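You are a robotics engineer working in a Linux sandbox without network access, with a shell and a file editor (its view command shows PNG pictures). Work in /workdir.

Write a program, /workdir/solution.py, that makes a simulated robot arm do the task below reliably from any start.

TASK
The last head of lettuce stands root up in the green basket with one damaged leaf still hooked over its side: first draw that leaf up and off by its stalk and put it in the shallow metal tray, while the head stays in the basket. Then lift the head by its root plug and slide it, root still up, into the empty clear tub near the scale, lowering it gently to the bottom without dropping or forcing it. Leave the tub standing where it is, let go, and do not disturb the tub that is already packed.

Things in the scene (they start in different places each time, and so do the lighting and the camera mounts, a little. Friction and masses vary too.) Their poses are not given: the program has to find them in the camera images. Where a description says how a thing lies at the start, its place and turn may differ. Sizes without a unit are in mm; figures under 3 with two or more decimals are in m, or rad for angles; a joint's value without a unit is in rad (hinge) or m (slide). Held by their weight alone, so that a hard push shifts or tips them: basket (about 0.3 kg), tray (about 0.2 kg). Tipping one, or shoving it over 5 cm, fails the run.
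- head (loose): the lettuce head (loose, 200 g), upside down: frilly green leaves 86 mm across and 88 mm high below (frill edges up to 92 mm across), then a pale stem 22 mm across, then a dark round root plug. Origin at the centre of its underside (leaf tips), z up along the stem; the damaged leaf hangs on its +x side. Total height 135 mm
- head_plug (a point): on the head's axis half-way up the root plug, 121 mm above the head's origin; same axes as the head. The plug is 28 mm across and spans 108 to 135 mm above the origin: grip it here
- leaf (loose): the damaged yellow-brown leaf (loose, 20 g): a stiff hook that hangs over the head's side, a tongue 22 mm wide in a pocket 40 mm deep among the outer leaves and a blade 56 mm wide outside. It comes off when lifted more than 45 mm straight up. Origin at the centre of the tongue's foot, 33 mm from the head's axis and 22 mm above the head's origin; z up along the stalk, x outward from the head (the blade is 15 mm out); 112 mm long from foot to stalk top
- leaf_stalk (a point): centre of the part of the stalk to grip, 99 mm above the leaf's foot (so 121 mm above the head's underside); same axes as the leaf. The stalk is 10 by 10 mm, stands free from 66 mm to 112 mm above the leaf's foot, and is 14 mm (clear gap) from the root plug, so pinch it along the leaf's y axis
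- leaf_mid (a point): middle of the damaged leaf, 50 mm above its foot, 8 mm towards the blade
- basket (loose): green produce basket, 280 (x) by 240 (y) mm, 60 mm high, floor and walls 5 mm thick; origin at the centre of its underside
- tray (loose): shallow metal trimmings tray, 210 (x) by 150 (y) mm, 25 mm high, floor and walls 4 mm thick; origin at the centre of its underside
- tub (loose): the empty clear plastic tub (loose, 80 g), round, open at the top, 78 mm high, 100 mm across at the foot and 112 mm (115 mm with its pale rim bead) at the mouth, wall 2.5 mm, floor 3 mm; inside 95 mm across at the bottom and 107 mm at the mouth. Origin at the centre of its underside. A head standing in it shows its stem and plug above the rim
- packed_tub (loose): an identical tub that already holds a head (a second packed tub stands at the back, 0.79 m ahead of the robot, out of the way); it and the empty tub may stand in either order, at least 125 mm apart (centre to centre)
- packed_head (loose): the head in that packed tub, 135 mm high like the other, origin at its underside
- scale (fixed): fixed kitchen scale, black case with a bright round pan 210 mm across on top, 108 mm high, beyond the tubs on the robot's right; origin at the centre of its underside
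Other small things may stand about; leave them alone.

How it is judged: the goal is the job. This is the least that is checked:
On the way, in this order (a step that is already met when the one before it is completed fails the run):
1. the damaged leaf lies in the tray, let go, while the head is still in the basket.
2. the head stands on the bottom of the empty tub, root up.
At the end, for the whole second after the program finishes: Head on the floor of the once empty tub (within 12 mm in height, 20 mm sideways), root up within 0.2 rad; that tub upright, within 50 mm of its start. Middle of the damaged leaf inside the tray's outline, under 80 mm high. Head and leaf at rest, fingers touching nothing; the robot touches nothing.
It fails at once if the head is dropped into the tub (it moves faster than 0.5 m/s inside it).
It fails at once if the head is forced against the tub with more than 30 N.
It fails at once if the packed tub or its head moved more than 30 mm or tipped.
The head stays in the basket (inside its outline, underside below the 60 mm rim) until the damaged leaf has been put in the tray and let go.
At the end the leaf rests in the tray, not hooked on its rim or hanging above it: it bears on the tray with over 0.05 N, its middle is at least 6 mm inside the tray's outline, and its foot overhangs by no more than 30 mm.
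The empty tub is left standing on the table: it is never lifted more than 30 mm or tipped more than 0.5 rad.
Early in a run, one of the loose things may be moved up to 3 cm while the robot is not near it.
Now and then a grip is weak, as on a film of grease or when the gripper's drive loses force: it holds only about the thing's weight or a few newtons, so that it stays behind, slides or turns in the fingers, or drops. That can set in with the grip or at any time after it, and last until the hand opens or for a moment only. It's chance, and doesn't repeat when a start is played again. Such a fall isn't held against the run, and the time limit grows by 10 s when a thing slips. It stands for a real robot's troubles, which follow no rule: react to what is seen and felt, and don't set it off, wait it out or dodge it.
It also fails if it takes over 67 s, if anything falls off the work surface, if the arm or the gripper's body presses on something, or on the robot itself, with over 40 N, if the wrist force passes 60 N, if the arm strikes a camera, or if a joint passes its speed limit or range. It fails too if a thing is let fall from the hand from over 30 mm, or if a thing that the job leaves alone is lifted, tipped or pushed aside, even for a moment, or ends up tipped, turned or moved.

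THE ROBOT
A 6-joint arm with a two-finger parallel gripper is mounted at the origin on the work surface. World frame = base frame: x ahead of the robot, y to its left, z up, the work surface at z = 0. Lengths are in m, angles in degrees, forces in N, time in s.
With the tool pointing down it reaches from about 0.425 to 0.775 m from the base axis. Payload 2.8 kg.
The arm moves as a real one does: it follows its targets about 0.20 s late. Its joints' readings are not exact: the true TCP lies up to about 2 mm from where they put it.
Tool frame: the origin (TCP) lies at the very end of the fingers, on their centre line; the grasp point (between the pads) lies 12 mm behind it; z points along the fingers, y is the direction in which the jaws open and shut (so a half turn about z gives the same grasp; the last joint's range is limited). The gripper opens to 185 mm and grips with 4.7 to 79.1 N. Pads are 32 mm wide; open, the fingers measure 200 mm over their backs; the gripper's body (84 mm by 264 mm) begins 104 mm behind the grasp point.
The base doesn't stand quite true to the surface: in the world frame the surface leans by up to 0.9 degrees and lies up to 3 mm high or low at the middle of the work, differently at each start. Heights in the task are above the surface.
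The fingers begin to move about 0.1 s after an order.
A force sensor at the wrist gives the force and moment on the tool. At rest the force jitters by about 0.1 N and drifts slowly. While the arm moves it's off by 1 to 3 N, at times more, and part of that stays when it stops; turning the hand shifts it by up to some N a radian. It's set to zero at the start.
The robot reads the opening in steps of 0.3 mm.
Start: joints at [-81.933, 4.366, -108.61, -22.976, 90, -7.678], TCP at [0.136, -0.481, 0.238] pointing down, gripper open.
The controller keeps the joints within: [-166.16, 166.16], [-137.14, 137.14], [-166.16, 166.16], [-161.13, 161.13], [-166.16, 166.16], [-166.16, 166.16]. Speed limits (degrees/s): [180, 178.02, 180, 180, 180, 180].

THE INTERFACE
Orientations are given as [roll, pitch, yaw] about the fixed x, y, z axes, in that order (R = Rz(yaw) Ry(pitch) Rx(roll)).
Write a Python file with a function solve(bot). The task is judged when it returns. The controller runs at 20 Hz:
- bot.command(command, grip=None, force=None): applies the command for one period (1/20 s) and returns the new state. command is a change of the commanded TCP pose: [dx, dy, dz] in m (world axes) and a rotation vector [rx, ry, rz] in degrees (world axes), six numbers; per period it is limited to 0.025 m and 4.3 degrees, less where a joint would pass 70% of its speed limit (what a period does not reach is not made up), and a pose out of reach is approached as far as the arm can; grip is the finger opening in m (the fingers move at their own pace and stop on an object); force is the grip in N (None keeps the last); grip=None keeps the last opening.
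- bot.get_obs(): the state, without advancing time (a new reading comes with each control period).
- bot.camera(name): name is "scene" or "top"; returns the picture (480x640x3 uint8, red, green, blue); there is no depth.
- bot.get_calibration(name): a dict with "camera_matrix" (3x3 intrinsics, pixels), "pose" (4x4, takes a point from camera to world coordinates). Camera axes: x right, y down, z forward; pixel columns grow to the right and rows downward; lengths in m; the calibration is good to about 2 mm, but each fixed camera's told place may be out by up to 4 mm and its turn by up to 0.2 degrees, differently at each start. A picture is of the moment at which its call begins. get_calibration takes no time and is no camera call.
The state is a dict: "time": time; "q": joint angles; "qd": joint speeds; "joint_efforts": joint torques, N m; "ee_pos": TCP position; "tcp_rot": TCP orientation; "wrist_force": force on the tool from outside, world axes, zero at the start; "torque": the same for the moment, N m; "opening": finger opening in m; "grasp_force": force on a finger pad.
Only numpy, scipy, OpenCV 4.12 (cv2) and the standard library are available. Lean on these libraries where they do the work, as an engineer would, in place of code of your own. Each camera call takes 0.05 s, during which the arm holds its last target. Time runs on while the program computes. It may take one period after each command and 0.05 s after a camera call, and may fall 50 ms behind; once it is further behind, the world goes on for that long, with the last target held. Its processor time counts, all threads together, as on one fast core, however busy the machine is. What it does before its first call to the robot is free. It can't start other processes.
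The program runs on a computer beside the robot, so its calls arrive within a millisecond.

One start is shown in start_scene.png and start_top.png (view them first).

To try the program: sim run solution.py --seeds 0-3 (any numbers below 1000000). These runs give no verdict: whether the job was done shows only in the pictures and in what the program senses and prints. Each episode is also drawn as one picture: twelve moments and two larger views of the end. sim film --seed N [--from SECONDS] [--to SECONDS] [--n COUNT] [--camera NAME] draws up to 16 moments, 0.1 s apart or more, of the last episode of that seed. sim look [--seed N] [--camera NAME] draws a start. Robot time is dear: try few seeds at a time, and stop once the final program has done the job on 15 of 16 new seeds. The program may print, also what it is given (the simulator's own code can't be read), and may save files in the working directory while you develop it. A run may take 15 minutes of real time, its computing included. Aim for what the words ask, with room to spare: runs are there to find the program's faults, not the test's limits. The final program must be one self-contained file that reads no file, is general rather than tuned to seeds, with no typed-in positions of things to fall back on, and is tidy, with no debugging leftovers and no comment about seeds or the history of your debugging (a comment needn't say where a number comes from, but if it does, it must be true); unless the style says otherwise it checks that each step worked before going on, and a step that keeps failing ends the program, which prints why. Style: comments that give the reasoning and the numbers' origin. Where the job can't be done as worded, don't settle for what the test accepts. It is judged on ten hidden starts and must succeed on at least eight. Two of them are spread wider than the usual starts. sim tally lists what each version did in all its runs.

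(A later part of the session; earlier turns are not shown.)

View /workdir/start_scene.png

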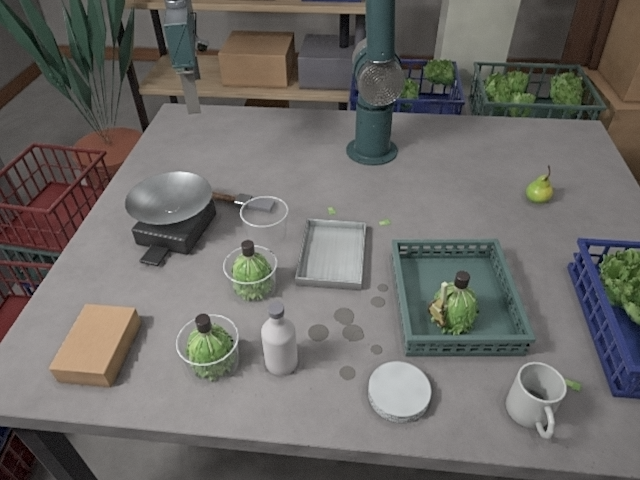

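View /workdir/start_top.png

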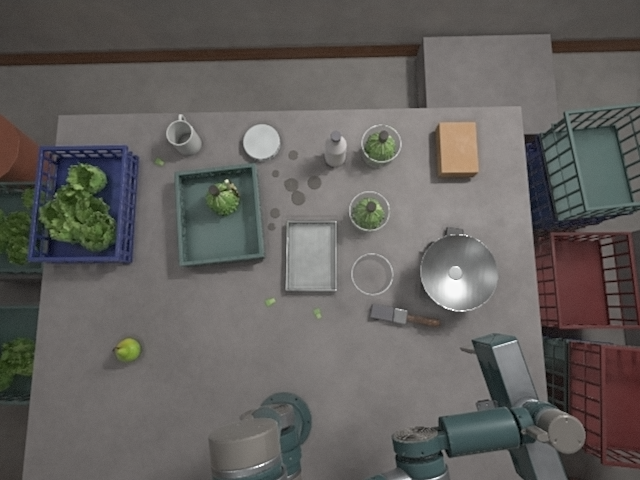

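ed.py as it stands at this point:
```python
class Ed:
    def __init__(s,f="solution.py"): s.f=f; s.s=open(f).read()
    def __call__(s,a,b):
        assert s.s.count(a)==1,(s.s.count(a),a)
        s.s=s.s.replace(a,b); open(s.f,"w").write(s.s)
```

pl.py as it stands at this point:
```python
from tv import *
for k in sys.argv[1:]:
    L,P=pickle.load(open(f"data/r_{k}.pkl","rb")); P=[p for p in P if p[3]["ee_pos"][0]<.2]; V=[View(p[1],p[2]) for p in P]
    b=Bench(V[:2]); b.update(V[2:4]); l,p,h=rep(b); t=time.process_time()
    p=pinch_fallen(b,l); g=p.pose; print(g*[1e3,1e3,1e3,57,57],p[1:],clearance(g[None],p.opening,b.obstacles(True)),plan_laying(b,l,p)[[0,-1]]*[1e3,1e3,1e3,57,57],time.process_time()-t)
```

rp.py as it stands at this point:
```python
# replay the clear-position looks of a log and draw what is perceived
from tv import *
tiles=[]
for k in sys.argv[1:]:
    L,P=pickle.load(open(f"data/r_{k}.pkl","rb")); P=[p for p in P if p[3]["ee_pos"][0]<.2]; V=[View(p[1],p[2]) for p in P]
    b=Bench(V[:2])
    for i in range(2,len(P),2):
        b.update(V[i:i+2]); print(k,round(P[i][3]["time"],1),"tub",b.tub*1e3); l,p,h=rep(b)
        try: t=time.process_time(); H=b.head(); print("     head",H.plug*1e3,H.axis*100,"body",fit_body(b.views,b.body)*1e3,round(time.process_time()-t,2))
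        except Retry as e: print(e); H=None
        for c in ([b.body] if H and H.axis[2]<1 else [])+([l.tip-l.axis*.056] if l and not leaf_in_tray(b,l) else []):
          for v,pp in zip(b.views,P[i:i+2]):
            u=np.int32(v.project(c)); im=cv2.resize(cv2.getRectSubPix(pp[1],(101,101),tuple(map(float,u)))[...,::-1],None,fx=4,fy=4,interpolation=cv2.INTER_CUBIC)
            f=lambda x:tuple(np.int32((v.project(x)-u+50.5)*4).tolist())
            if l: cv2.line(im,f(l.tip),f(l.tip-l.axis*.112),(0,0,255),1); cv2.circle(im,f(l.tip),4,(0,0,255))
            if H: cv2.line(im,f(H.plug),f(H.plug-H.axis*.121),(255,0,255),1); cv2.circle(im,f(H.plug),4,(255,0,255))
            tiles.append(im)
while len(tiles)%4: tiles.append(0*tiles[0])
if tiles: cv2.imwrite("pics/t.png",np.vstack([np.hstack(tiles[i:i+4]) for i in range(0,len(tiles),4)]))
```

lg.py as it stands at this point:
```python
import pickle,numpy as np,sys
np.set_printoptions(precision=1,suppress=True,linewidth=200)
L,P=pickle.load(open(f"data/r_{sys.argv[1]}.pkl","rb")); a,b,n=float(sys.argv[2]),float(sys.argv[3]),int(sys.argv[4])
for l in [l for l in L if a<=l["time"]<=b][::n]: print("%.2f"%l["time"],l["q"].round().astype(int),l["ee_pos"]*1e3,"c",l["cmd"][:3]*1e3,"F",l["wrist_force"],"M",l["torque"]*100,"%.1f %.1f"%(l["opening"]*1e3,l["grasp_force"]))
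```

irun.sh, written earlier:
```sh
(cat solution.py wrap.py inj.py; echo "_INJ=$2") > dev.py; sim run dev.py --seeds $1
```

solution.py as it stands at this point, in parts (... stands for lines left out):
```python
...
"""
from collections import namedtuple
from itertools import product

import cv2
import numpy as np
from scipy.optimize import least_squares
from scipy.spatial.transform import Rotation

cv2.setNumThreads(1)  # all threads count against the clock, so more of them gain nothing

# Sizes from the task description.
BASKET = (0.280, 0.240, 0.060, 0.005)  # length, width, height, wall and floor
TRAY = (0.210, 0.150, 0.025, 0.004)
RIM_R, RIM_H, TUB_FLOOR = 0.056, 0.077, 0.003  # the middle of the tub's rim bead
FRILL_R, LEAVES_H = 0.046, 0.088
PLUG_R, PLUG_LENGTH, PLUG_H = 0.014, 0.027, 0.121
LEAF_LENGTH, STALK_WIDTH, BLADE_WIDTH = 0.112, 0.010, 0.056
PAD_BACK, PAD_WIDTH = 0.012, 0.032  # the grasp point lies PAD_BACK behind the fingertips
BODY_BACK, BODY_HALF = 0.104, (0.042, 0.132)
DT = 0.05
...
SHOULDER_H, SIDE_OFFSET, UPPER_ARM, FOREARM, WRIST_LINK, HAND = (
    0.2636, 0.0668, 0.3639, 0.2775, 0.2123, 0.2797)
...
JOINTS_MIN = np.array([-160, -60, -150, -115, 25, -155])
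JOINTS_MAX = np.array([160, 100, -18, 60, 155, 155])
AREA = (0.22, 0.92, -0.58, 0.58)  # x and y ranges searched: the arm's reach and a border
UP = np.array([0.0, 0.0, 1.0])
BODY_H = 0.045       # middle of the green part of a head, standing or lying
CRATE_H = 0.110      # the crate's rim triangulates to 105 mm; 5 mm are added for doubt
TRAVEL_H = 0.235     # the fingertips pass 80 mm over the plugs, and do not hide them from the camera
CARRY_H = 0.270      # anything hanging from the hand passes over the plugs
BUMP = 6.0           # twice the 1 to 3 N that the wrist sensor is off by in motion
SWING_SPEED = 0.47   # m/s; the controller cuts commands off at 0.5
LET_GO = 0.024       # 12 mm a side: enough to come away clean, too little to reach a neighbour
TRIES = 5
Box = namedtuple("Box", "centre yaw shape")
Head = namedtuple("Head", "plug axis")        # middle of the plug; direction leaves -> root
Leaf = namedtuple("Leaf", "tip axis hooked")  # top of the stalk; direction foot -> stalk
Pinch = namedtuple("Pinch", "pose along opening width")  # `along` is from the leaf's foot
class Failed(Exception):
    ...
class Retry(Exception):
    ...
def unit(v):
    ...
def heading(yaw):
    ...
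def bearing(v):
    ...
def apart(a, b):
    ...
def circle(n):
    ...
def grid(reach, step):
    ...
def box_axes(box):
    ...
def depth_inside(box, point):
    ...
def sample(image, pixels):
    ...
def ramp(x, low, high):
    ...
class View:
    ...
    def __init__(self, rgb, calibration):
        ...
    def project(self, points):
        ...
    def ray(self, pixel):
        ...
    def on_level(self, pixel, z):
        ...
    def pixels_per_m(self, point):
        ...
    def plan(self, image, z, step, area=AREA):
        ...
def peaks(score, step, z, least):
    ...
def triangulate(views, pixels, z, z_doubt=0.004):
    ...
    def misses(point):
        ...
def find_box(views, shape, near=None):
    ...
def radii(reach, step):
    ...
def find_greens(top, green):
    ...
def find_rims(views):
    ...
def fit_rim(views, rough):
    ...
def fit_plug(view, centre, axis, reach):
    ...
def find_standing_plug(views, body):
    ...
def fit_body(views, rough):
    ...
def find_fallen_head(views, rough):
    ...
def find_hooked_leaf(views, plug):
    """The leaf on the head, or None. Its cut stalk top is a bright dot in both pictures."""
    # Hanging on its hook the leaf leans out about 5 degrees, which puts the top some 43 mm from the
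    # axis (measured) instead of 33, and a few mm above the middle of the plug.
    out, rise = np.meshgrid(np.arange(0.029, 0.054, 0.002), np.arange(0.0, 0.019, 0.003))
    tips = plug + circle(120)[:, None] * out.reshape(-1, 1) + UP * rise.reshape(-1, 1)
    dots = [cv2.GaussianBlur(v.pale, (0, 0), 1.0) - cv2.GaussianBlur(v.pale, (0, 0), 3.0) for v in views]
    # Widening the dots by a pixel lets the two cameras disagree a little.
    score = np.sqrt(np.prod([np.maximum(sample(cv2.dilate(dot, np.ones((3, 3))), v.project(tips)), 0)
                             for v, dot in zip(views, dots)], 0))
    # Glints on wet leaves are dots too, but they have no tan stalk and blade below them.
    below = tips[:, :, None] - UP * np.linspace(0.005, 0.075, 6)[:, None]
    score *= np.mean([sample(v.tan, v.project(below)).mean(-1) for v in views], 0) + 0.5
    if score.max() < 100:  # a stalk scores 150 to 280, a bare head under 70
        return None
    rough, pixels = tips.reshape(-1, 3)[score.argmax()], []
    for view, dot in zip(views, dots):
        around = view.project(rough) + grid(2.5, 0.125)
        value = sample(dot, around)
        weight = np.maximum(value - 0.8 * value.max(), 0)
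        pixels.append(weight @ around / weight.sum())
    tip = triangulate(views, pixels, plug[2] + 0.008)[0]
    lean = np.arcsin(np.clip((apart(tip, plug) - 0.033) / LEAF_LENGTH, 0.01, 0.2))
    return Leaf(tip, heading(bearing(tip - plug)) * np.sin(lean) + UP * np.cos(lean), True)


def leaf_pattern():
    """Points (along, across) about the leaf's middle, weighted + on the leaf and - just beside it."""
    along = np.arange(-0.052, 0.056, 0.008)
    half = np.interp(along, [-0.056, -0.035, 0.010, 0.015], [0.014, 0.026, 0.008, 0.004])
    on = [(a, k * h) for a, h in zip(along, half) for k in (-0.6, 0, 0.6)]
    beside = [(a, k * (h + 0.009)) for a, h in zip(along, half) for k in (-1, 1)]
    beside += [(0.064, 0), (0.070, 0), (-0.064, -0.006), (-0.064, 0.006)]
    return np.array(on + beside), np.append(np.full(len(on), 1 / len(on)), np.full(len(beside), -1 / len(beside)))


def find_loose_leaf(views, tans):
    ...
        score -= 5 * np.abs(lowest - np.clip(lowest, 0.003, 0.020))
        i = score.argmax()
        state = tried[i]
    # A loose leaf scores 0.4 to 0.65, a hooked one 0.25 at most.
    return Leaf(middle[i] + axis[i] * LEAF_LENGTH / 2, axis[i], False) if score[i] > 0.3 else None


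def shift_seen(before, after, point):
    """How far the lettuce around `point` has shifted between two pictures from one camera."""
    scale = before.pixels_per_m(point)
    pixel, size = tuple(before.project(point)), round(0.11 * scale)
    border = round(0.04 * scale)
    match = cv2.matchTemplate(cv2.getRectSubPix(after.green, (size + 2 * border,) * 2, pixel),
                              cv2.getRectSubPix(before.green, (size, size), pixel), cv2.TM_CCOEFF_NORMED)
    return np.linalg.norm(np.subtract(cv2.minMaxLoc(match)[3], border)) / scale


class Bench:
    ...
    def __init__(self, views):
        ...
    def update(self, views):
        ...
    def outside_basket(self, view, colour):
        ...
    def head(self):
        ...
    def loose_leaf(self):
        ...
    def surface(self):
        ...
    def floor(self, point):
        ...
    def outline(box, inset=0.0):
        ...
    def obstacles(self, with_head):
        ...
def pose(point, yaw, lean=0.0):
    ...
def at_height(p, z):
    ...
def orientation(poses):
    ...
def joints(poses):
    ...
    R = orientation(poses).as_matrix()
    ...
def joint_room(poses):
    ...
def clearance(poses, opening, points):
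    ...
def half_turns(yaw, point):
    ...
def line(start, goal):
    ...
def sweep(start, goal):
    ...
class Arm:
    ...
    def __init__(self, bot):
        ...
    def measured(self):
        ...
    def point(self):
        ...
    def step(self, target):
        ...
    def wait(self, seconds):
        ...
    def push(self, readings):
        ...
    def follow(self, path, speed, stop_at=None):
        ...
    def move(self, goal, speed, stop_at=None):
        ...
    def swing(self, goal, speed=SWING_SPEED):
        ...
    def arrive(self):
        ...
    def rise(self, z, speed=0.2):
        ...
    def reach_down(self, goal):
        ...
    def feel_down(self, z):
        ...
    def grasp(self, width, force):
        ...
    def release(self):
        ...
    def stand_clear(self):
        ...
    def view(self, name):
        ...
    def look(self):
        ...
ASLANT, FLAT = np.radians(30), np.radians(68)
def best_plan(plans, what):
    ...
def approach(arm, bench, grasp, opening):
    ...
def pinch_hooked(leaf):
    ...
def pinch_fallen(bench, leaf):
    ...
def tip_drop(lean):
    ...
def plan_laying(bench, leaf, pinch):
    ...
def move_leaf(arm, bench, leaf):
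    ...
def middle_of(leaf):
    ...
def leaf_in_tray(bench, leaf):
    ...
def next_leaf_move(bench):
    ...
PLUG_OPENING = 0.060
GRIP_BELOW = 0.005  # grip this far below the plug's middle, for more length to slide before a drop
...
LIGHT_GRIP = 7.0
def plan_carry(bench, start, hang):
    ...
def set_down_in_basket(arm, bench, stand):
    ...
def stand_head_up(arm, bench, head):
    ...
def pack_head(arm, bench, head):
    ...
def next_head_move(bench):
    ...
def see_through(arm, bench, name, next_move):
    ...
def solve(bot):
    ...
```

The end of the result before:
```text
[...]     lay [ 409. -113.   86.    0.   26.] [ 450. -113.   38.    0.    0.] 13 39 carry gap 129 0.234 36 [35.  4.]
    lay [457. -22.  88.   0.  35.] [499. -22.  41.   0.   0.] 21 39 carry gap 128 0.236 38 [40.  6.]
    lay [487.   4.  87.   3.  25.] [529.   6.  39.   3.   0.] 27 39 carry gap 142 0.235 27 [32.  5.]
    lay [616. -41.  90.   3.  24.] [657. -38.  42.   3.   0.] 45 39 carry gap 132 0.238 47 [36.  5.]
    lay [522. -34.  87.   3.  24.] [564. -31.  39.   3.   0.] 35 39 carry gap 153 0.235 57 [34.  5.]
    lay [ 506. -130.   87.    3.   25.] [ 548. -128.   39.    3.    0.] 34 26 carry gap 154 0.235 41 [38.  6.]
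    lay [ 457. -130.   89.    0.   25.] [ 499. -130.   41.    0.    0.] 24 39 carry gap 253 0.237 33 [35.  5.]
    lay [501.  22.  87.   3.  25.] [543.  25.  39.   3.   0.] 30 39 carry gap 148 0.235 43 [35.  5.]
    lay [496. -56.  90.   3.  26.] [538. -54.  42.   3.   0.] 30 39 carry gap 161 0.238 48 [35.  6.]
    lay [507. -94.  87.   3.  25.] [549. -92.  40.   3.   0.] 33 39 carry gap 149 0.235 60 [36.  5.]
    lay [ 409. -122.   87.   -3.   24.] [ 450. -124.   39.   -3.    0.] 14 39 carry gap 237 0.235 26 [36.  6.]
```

```bash
cd /workdir; python3 - <<'E'
from ed import Ed
R=Ed()
R("20 * min(spare, 0.04) - 0.03 * min(ease, 25)","35 * min(spare, 0.04) - 0.03 * min(ease, 25)")
E
python3 pl.py 6775 5994 | grep -v loose; sh irun.sh 9 "[(.01,2.1)]"; sh irun.sh 2 "[(.01,3.3)]"
```

```text
[465. 106.  35.  91.   0.] (0.03, 0.076, 0.056) 0.029597564577408114 [[447. -16.  21.   0.   0.]
 [449. -16.  21.   0.   0.]] 0.07274782999999996
[541. 123.  80.  99. -17.] (0.087, 0.036, 0.01) 0.01013586087041023 [[ 479. -125.   66.   90.  -17.]
 [ 479. -106.   37.   90.   -0.]] 0.07460504000000023
seed 9: ran (12.89 s, 0.69 s of it while the program computed)
  peaks (forces smoothed over 0.04 s; joint_speed as a share of its limit): {'wrist_N': 3.69, 'joint_speed': 0.29}
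  printed:
    injected 0.01 2.1
    leaf into tray: it slipped out of the fingers (8.3 s)
    Stopped: no safe way to pick up the fallen leaf
    LOG f852
seed 9 drawn, picture: /workdir/pics/film_29_9.png
1 run
seed 2: ran (72.2 s, 1.75 s of it while the program computed)
  peaks (forces smoothed over 0.04 s; joint_speed as a share of its limit): {'wrist_N': 30.31, 'joint_speed': 0.33}
  printed:
    injected 0.01 3.3
    leaf into tray: it slipped out of the fingers (10.0 s)
    leaf into tray: the hand met something on the way down (16.7 s)
    leaf into tray: the fingers closed to 0 mm, not 10 (25.0 s)
    leaf into tray: done at 43.9 s
    head into tub: it slipped out of the fingers (50.1 s)
    head into tub: done at 70.7 s
    LOG 5360
seed 2 drawn, picture: /workdir/pics/film_30_2.png
1 run
```

```bash
cd /workdir; python3 rp.py 5360 f852| sed 's/array//g'; python3 lg.py 5360 16.2 16.9 2; echo; python3 lg.py 5360 48.4 50.4 2
```

View /workdir/pics/t.png

View /workdir/pics/film_30_2.png

```text
5360 12.9 tub [ 592. -353.   77.]
    {'loose': 0.41, 'plug': [0.67, 1.31, 2.56], 'hook': (48, 30)} body [412. 308.  45.] plug (([412., 308., 132.]), ([ 0.,  4., 90.])) hook None loose (([403.,  72.,  92.]), ([-62., -11.,  78.]), False) ms [150.   7.  12.]
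     head [412. 308. 132.] [  0.   0. 100.] body [412. 305.  42.] 0.0
5360 19.8 tub [ 592. -353.   77.]
    {'loose': 0.4, 'plug': [0.68, 1.31, 2.8], 'hook': (48, 33)} body [411. 308.  45.] plug (([411., 308., 132.]), ([-0.,  3., 90.])) hook None loose (([404.,  70.,  93.]), ([-60., -14.,  78.]), False) ms [143.   6.  12.]
     head [411. 308. 133.] [  0.   0. 100.] body [412. 304.  42.] 0.0
5360 28.6 tub [ 592. -353.   77.]
    {'loose': 0.32, 'plug': [0.67, 1.32, 2.92], 'hook': (48, 34)} body [411. 308.  45.] plug (([411., 308., 133.]), ([-0.,  3., 91.])) hook None loose (([469., 102., 117.]), ([23., 17., 96.]), False) ms [129.   6.  12.]
     head [411. 308. 133.] [  0.   0. 100.] body [412. 304.  42.] 0.0
5360 43.9 tub [ 592. -353.   77.]
    {'loose': 0.62, 'plug': [0.69, 1.28, 2.82], 'hook': (48, 34)} body [411. 307.  45.] plug (([411., 308., 132.]), ([-0.,  3., 90.])) hook None loose (([522., -12.,   5.]), ([ 99.,   3., -16.]), True) ms [131.   6.  12.]
     head [411. 307. 133.] [  0.   0. 100.] body [412. 305.  42.] 0.0
5360 53.9 tub [ 592. -353.   77.]
    {'loose': 0.62, 'plug': [0.64, 1.18, 3.19], 'hook': (46, 36)} body [409. 306.  45.] plug (([409., 306., 133.]), ([-1.,  3., 90.])) hook None loose (([522., -12.,   5.]), ([ 99.,   3., -16.]), True) ms [149.   6.  13.]
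     head [409. 306. 133.] [  0.   0. 100.] body [410. 303.  42.] 0.0
5360 70.7 tub [ 592. -353.   77.]
    {'loose': 0.63, 'plug': [0.9, 1.29, 3.44], 'hook': (51, 47)} body [ 595. -351.   45.] plug (([ 595., -351.,  127.]), ([ 3., -4., 84.])) hook None loose (([522., -12.,   6.]), ([ 99.,   3., -16.]), True) ms [131.   7.  11.]
     head [ 595. -351.  127.] [  0.   0. 100.] body [ 592. -347.   43.] 0.0
f852 11.2 tub [ 673. -188.   79.]
    {'loose': 0.51, 'plug': [1.17, 1.15, 1.82], 'hook': (100, 56)} body [619. 219.  45.] plug (([617., 218., 131.]), ([ 4.,  4., 96.])) hook None loose (([724., 317.,  71.]), ([51., 73., 45.]), False) ms [124.   6.  10.]
     head [619. 219. 132.] [  0.   0. 100.] body [613. 214.  35.] 0.0
16.22 [   1   -1 -131  -41   90   -9] [420.1  73.8 170. ] c [ 0.   0.  -7.2] F [-0.6  1.4  0.2] M [0.4 0.9 0. ] 35.9 0.0
16.32 [   1    1 -133  -45   90   -9] [420.2  73.8 155.7] c [ 0.   0.  -7.2] F [-0.5  1.6  0.5] M [ 0.2  0.8 -0.4] 35.9 0.0
16.42 [   1    4 -135  -49   90   -9] [420.3  73.9 141.2] c [ 0.   0.  -6.8] F [-0.1  1.4  0.4] M [ 0.3  0.2 -0.3] 35.9 0.0
16.52 [   1    6 -136  -53   90   -9] [420.2  73.8 126.9] c [ 0.   0.  -3.6] F [-0.4  1.   0.2] M [ 0.3 -1.4 -1. ] 35.9 0.0
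16.62 [   1    8 -138  -56   90   -9] [419.3  73.8 114. ] c [ 0.   0.  -0.4] F [-0.7  1.8 -1.1] M [ 0.6 -1.6 -0.4] 35.9 0.0
16.72 [   1   10 -139  -59   90   -9] [422.   73.2 109.1] c [ 0.3 -0.9 10. ] F [-6.6 -2.8 31.6] M [-156.5   91.4  -19.8] 35.9 15.2
16.82 [   1   10 -139  -59   90   -9] [422.8  73.3 109.2] c [0.  0.  1.5] F [-4.2 -1.5 22.4] M [-111.3   48.7  -12.1] 35.9 10.6

48.40 [  29   16 -119  -46   90   29] [411.6 307.1 134.3] c [ 0.   0.  -2.9] F [0.1 1.7 0.5] M [ 1.6 -1.  -0.5] 59.9 0.0
48.50 [  29   17 -120  -47   90   29] [411.5 307.1 128.5] c [ 0.   0.  -2.5] F [-0.1  1.7  0.1] M [ 0.4 -1.4 -0.7] 59.9 0.0
48.60 [  29   18 -120  -48   90   29] [411.5 306.9 122.9] c [ 0.   0.  -0.4] F [-0.   1.7 -0.6] M [ 0.5 -1.2 -0.6] 59.9 0.0
48.70 [  29   19 -121  -49   90   29] [411.1 306.7 118.5] c [0. 0. 0.] F [-0.3  1.9 -0.6] M [-0.  -1.2 -0.4] 59.9 0.0
48.80 [  29   19 -121  -50   90   29] [411.2 306.8 116.9] c [0. 0. 0.] F [-0.2  1.6 -0.3] M [ 0.1 -2.1 -0.8] 59.9 0.0
48.90 [  29   19 -121  -50   90   29] [411.5 307.  116.8] c [0. 0. 0.] F [-0.4  1.7  0. ] M [ 0.7 -0.5 -0.6] 59.9 0.0
49.00 [  29   19 -121  -50   90   29] [411.6 307.  116.7] c [0. 0. 0.] F [-0.4  1.8  0.1] M [ 0.1 -1.  -0.2] 55.8 0.0
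49.10 [  29   19 -121  -50   90   29] [411.6 307.  116.6] c [0. 0. 0.] F [-0.4  1.7  0.1] M [-0.3 -1.8 -1.5] 39.6 0.0
49.20 [  29   19 -121  -50   90   29] [411.6 307.  116.5] c [0. 0. 0.] F [-0.   1.9 -0. ] M [16.2 -6.1 -1.3] 27.5 24.9
49.30 [  29   19 -121  -50   90   29] [411.5 307.  116.5] c [0. 0. 0.] F [-0.3  1.7  0.9] M [12.1 -1.2 -1.2] 27.5 24.9
49.40 [  29   19 -121  -50   90   29] [411.5 307.  116.4] c [0. 0. 0.] F [-0.2  1.   0.6] M [-16.2  -0.5   0.4] 27.8 14.4
49.50 [  29   19 -121  -50   90   29] [411.6 307.  116.4] c [0. 0. 0.] F [-0.3  1.   1.3] M [-14.7   0.1  -1.1] 27.8 14.0
49.60 [  29   19 -121  -50   90   29] [411.6 307.  116.4] c [0.  0.  1.9] F [-0.2  0.9  1. ] M [-15.8   0.4  -0.1] 27.8 14.0
49.70 [  29   19 -121  -50   90   29] [411.5 307.  116.4] c [0.  0.  5.2] F [0.7 1.8 1.5] M [ -5.6 -10.6   0.2] 27.8 14.0
49.80 [  29   18 -121  -49   90   29] [408.4 305.2 117. ] c [0.  0.  5.7] F [-0.5  1.3 -3.1] M [-3.8  0.4 -1.8] 27.8 14.0
49.90 [  29   17 -120  -47   90   29] [408.7 305.4 125.9] c [0.  0.  5.7] F [-0.2  1.3 -1.4] M [-7.3 -2.8 -1. ] 27.8 14.0
50.00 [  29   16 -119  -45   90   29] [409.5 305.9 137.2] c [0.  0.  5.7] F [ 0.1  1.2 -1.4] M [-5.5 -1.   0. ] 27.1 14.0
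50.10 [  29   14 -118  -42   90   29] [409.9 306.1 148.6] c [0.  0.  5.7] F [-0.1  0.9 -0.7] M [ 1.  -2.9 -1.2] 9.4 0.0
50.20 [  29   13 -117  -40   90   29] [410.1 306.2 160. ] c [0. 0. 0.] F [-0.2  0.9 -0.1] M [ 0.1 -0.3 -0.8] 1.2 0.0
50.30 [  29   12 -116  -38   90   29] [410.9 306.6 170.3] c [0. 0. 0.] F [-0.2  1.5  1.2] M [ 1.1 -2.4 -0.7] 4.7 0.0
50.40 [  29   12 -115  -37   90   29] [411.1 306.7 175.3] c [0. 0. 0.] F [-0.3  1.4  0.3] M [ 1.6 -1.8 -0.3] 20.6 0.0
```

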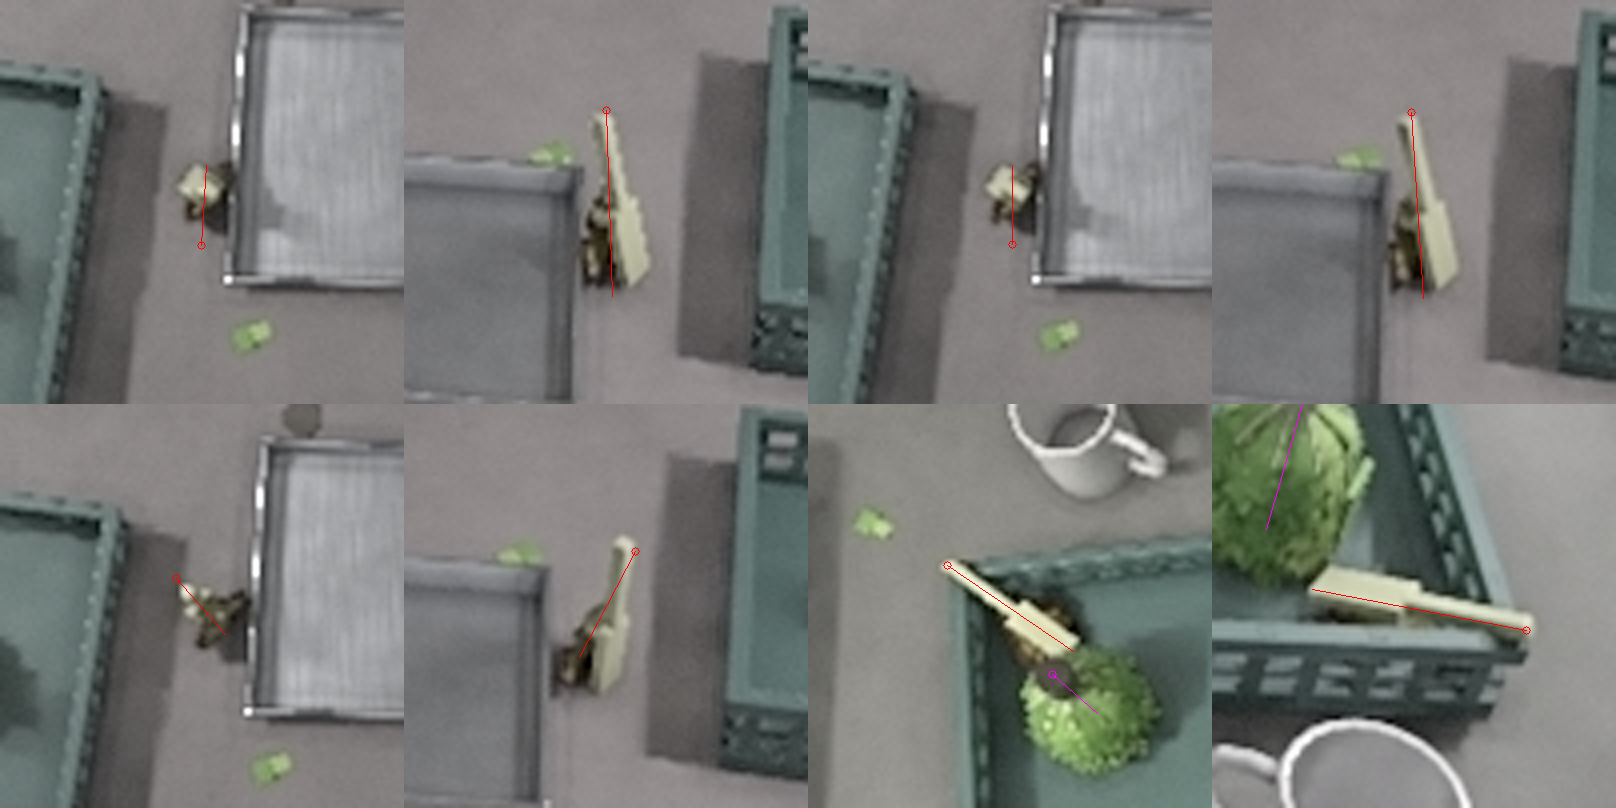

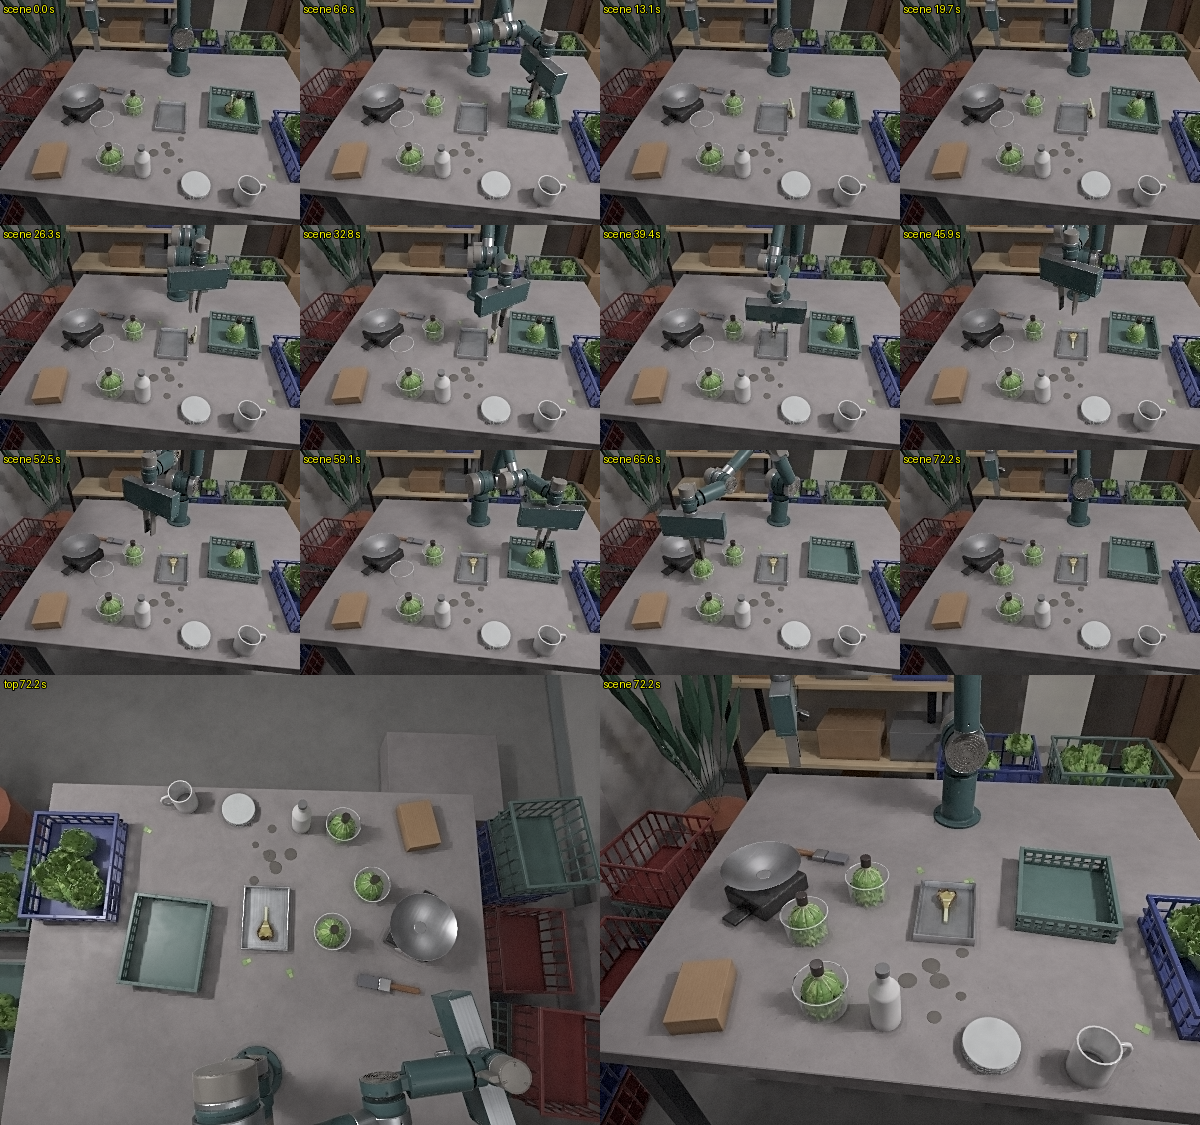

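```bash
cd /workdir; python3 - <<'E'
from ed import Ed
R=Ed()
s=R.s
a=s.index("def leaf_pattern"); b=s.index("def shift_seen")
R(s[a:b],'''# The leaf's outline: half its width at places along it, measured from its middle towards the stalk.
LEAF_ALONG = np.linspace(-0.050, 0.053, 12)
LEAF_HALF = np.interp(LEAF_ALONG, [-0.056, -0.035, 0.010, 0.015], [0.014, 0.026, 0.008, 0.004])


def spot_loose_leaf(top, tan):
    """The place that looks most like a lying leaf from above: tan on the outline's inside only."""
    step, z = 0.003, 0.015
    on = [(a, k * h) for a, h in zip(LEAF_ALONG, LEAF_HALF) for k in (-0.6, 0, 0.6)]
    beside = [(a, k * (h + 0.009)) for a, h in zip(LEAF_ALONG, LEAF_HALF) for k in (-1, 1)]
    plan, scores = top.plan(tan, z, step), []
    for x, y, _ in circle(24):
        kernel = np.zeros((51, 51), np.float32)
        for points, sign in ((on, 1), (beside, -1)):
            cells = np.int32(np.round(np.array(points) @ [[x, y], [-y, x]] / step)) + 25
            np.add.at(kernel, tuple(cells.T), sign / len(points))
        scores.append(cv2.filter2D(plan, -1, kernel))
    return next(iter(peaks(np.max(scores, 0), step, z, 0.15)), None)


def find_loose_leaf(views, tans):
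    """The leaf off the head, or None, given a map of leaf-coloured pixels for each view.

    It may lie, lean or stand, and be rolled any way, so it is fitted in 3-D as a row of balls: its
    midrib must be tan in both pictures, and the balls must cover the tan pixels around them.
    """
    rough = spot_loose_leaf(views[0], tans[0])
    if rough is None:
        return None
    evidence = []
    for share, view, tan in zip((0.6, 0.4), views, tans):  # the basket can hide it from the side
        scale = view.pixels_per_m(rough)
        pixels = np.float32(np.argwhere(tan > 0.5)[:, ::-1])
        pixels = pixels[np.linalg.norm(pixels - view.project(rough + UP * 0.02), axis=1) < 0.11 * scale]
        if len(pixels):
            evidence.append((share, view, cv2.GaussianBlur(tan, (0, 0), 1.0), pixels[::len(pixels) // 50 + 1], scale))

    # Search x, y, height, bearing and rise, coarse to fine. A change of height moves the leaf along
    # the top camera's ray, which leaves the match just found in place.
    ray = views[0].ray(views[0].project(rough))
    shifts = np.array([[1, 0, 0], [0, 1, 0], ray / ray[2]])
    near = np.arange(-1, 2)
    stages = [(near * 0.014, near * 0.014, np.arange(4) * 0.014, np.arange(16) * np.pi / 8, np.arange(5) * 0.37)]
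    stages += [(near * s, near * s, near * s, near * 25 * s, near * 25 * s)
               for s in (0.007, 0.007, 0.004, 0.004, 0.002, 0.002, 0.001)]
    state = np.zeros(5)
    for stage in stages:
        tried = state + np.array(list(product(*stage)))
        middle = rough + tried[:, :3] @ shifts
        axis = heading(tried[:, 3]) * np.cos(tried[:, 4:]) + UP * np.sin(tried[:, 4:])
        # Its lower end must rest on something, most likely the table or a floor, and in doubt it is flat.
        lowest = middle[:, 2] - np.abs(axis[:, 2]) * LEAF_LENGTH / 2
        score = -8 * np.abs(lowest - np.clip(lowest, 0.003, 0.020)) - 0.08 * np.abs(axis[:, 2])
        for share, view, tan, pixels, scale in evidence:
            rib = np.float32(view.project(middle[:, None] + LEAF_ALONG[:, None] * axis[:, None]))
            outside = np.min([cdist(rib[:, k], pixels) / scale - half for k, half in enumerate(LEAF_HALF)], 0)
            score += share * (sample(tan, rib).mean(1) - ramp(outside, 0, 0.012).mean(1))
        i = score.argmax()
        state = tried[i]
    return Leaf(middle[i] + axis[i] * LEAF_LENGTH / 2, axis[i], False) if score[i] > 0.3 else None


''')
R("from scipy.spatial.transform","from scipy.spatial.distance import cdist\nfrom scipy.spatial.transform")
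R('''    score = np.sqrt(np.prod([np.maximum(sample(cv2.dilate(dot, np.ones((3, 3))), v.project(tips)), 0)
                             for v, dot in zip(views, dots)], 0))
''','''    score = np.min([sample(cv2.dilate(dot, np.ones((3, 3))), v.project(tips)) for v, dot in zip(views, dots)], 0)
''')
E
python3 tv.py | sed 's/array//g' | grep loose | sed 's/body.*hook//' ; python3 rp.py 5360 f852 6775 5994 1b3b 356c| sed 's/array//g' | grep loose | sed 's/body.*hook//'
```

View /workdir/pics/t.png

```text
    {'loose': 0.68, 'plug': [1.07, 0.89, 5.0], 'hook': (164, 33)}  [34. 26. 11.] loose (([662., 118., 130.]), ([-22.,  -9.,  97.]), False) ms [151.   6.  13.]
    {'loose': 0.32, 'plug': [1.08, 1.09, 4.24], 'hook': (181, 71)}  [41. -3.  7.] loose (([564., 274., 124.]), ([-44.,  -0.,  90.]), False) ms [140.   7.  13.]
    {'loose': 0.33, 'plug': [0.73, 1.3, 2.54], 'hook': (207, 37)}  [ 17. -40.   9.] loose (([429., 266., 132.]), ([ -1.,  -3., 100.]), False) ms [135.   6.  12.]
    {'loose': 0.55, 'plug': [0.95, 1.52, 2.02], 'hook': (173, 49)}  [ 31. -30.   8.] loose (([393., 247., 132.]), ([  2.,  -6., 100.]), False) ms [142.   7.  13.]
    {'loose': 0.36, 'plug': [0.75, 0.96, 2.84], 'hook': (202, 38)}  [ 29. -35.   9.] loose (([576., 245., 126.]), ([-20., -27.,  94.]), False) ms [157.   7.  14.]
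    {'loose': 0.56, 'plug': [0.86, 0.94, 0.88], 'hook': (216, 64)}  [ 17. -40.  10.] loose (([609., 174., 132.]), ([-10.,  -5.,  99.]), False) ms [138.   7.  13.]
    {'loose': 0.51, 'plug': [0.61, 0.7, 0.49], 'hook': (177, 38)}  [ 38. -18.   8.] loose (([615., 114., 133.]), ([ -2.,  -3., 100.]), False) ms [146.   7.  13.]
    {'loose': 0.71, 'plug': [1.03, 1.27, 1.71], 'hook': (187, 36)}  [33. 27. 10.] loose (([576., 211., 134.]), ([ -5.,  -4., 100.]), False) ms [147.   7.  13.]
    {'loose': 0.6, 'plug': [0.83, 0.88, 0.5], 'hook': (240, 68)}  [ 40. -11.   6.] loose (([540., 230., 130.]), ([-13., -13.,  98.]), False) ms [145.   7.  13.]
    {'loose': 0.7, 'plug': [1.41, 1.19, 1.84], 'hook': (256, 54)}  [18. 37.  8.] loose (([636., 255., 132.]), ([ -7.,  -6., 100.]), False) ms [133.   7.  12.]
    {'loose': 0.77, 'plug': [0.91, 0.83, 2.32], 'hook': (175, 35)}  [31. 30.  9.] loose (([642., 150., 132.]), ([  1.,  -1., 100.]), False) ms [136.   7.  12.]
    {'loose': 0.52, 'plug': [1.18, 1.14, 2.84], 'hook': (238, 30)}  [ 21. -38.   7.] loose (([592., 235., 131.]), ([-11.,  -4.,  99.]), False) ms [150.   7.  12.]
    {'loose': 0.72, 'plug': [1.18, 0.96, 2.64], 'hook': (38, 33)}  None loose (([ 483., -125.,   23.]), ([ 98., -10.,  17.]), True) ms [134.   6.  11.]
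    {'loose': 0.76, 'plug': [1.06, 1.42, 3.34], 'hook': (46, 44)}  None loose (([ 484., -123.,   31.]), ([97., -7., 24.]), True) ms [141.   7.  11.]
    {'loose': 0.75, 'plug': [0.66, 0.83, 2.82], 'hook': (26, 23)}  None loose (([565., -43.,   3.]), ([-96.,  -2., -30.]), True) ms [134.   7.  10.]
    {'loose': 0.9, 'plug': [0.67, 1.31, 2.56], 'hook': (37, 28)}  None loose (([436.,  68., 112.]), ([-19., -17.,  97.]), False) ms [156.   7.  10.]
    {'loose': 0.91, 'plug': [0.68, 1.31, 2.8], 'hook': (38, 26)}  None loose (([440.,  65., 113.]), ([-13., -22.,  97.]), False) ms [143.   7.  11.]
    {'loose': 0.87, 'plug': [0.67, 1.32, 2.92], 'hook': (36, 26)}  None loose (([459.,  95., 115.]), ([ -2.,  -0., 100.]), False) ms [138.   6.  12.]
    {'loose': 0.9, 'plug': [0.69, 1.28, 2.82], 'hook': (37, 28)}  None loose (([524., -14.,  10.]), ([100.,   0.,   0.]), True) ms [144.   6.  12.]
    {'loose': 0.91, 'plug': [0.64, 1.18, 3.19], 'hook': (36, 29)}  None loose (([523., -12.,   8.]), ([100.,   2.,   0.]), True) ms [146.   7.  12.]
    {'loose': 0.92, 'plug': [0.9, 1.29, 3.44], 'hook': (37, 34)}  None loose (([524., -15.,  11.]), ([100.,  -2.,   0.]), True) ms [147.   7.  11.]
    {'loose': 0.78, 'plug': [1.17, 1.15, 1.82], 'hook': (96, 54)}  None loose (([726., 314.,  76.]), ([54., 66., 51.]), False) ms [140.   7.  11.]
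    {'loose': 0.85, 'plug': [0.69, 1.32, 2.6], 'hook': (37, 29)}  None loose (([465., 174.,  79.]), ([ 0., 79., 62.]), False) ms [145.   6.  11.]
    {'loose': 0.7, 'plug': [0.86, 1.12, 2.14], 'hook': (33, 23)}  None loose (([540., 135., 100.]), ([-10.,  54.,  83.]), False) ms [135.   7.  11.]
    {'loose': 0.88, 'plug': [0.83, 1.08, 1.93], 'hook': (24, 11)}  None loose (([ 402., -128.,   15.]), ([-100.,   -2.,    0.]), True) ms [133.   7.  11.]
    {'loose': 0.89, 'plug': [0.97, 1.38, 2.15], 'hook': (47, 41)}  None loose (([ 403., -128.,   14.]), ([-100.,    0.,    0.]), True) ms [141.   7.  10.]
    {'loose': 0.54, 'plug': [1.02, 1.13, 1.18], 'hook': (95, 52)}  None loose (([678., 271., 104.]), ([-9., 58., 81.]), False) ms [142.   7.   9.]
    {'loose': 0.54, 'plug': [1.02, 1.11, 1.18], 'hook': (96, 52)}  None loose (([678., 272., 104.]), ([-9., 60., 79.]), False) ms [139.   6.   9.]
    {'loose': 0.56, 'plug': [1.01, 1.09, 1.12], 'hook': (94, 52)}  None loose (([694., 290.,  64.]), ([11., 91., 40.]), False) ms [128.   7.   9.]
    {'loose': 0.58, 'plug': [1.02, 1.1, 1.12], 'hook': (93, 50)}  None loose (([694., 290.,  64.]), ([11., 91., 40.]), False) ms [127.   7.  10.]
    {'loose': 0.57, 'plug': [1.0, 1.08, 1.18], 'hook': (92, 50)}  None loose (([696., 291.,  60.]), ([16., 90., 40.]), False) ms [129.   6.   9.]
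    {'loose': 0.87, 'plug': [0.65, 0.92, 2.82], 'hook': (24, 23)}  None loose (([663., -51.,  79.]), ([74.,  0., 67.]), True) ms [134.   7.  10.]
    {'loose': 0.73, 'plug': [0.56, 1.25, 0.36], 'hook': (49, 42)}  None loose (([662., -51.,  79.]), ([74.,  0., 67.]), True) ms [125.   6.  10.]
```

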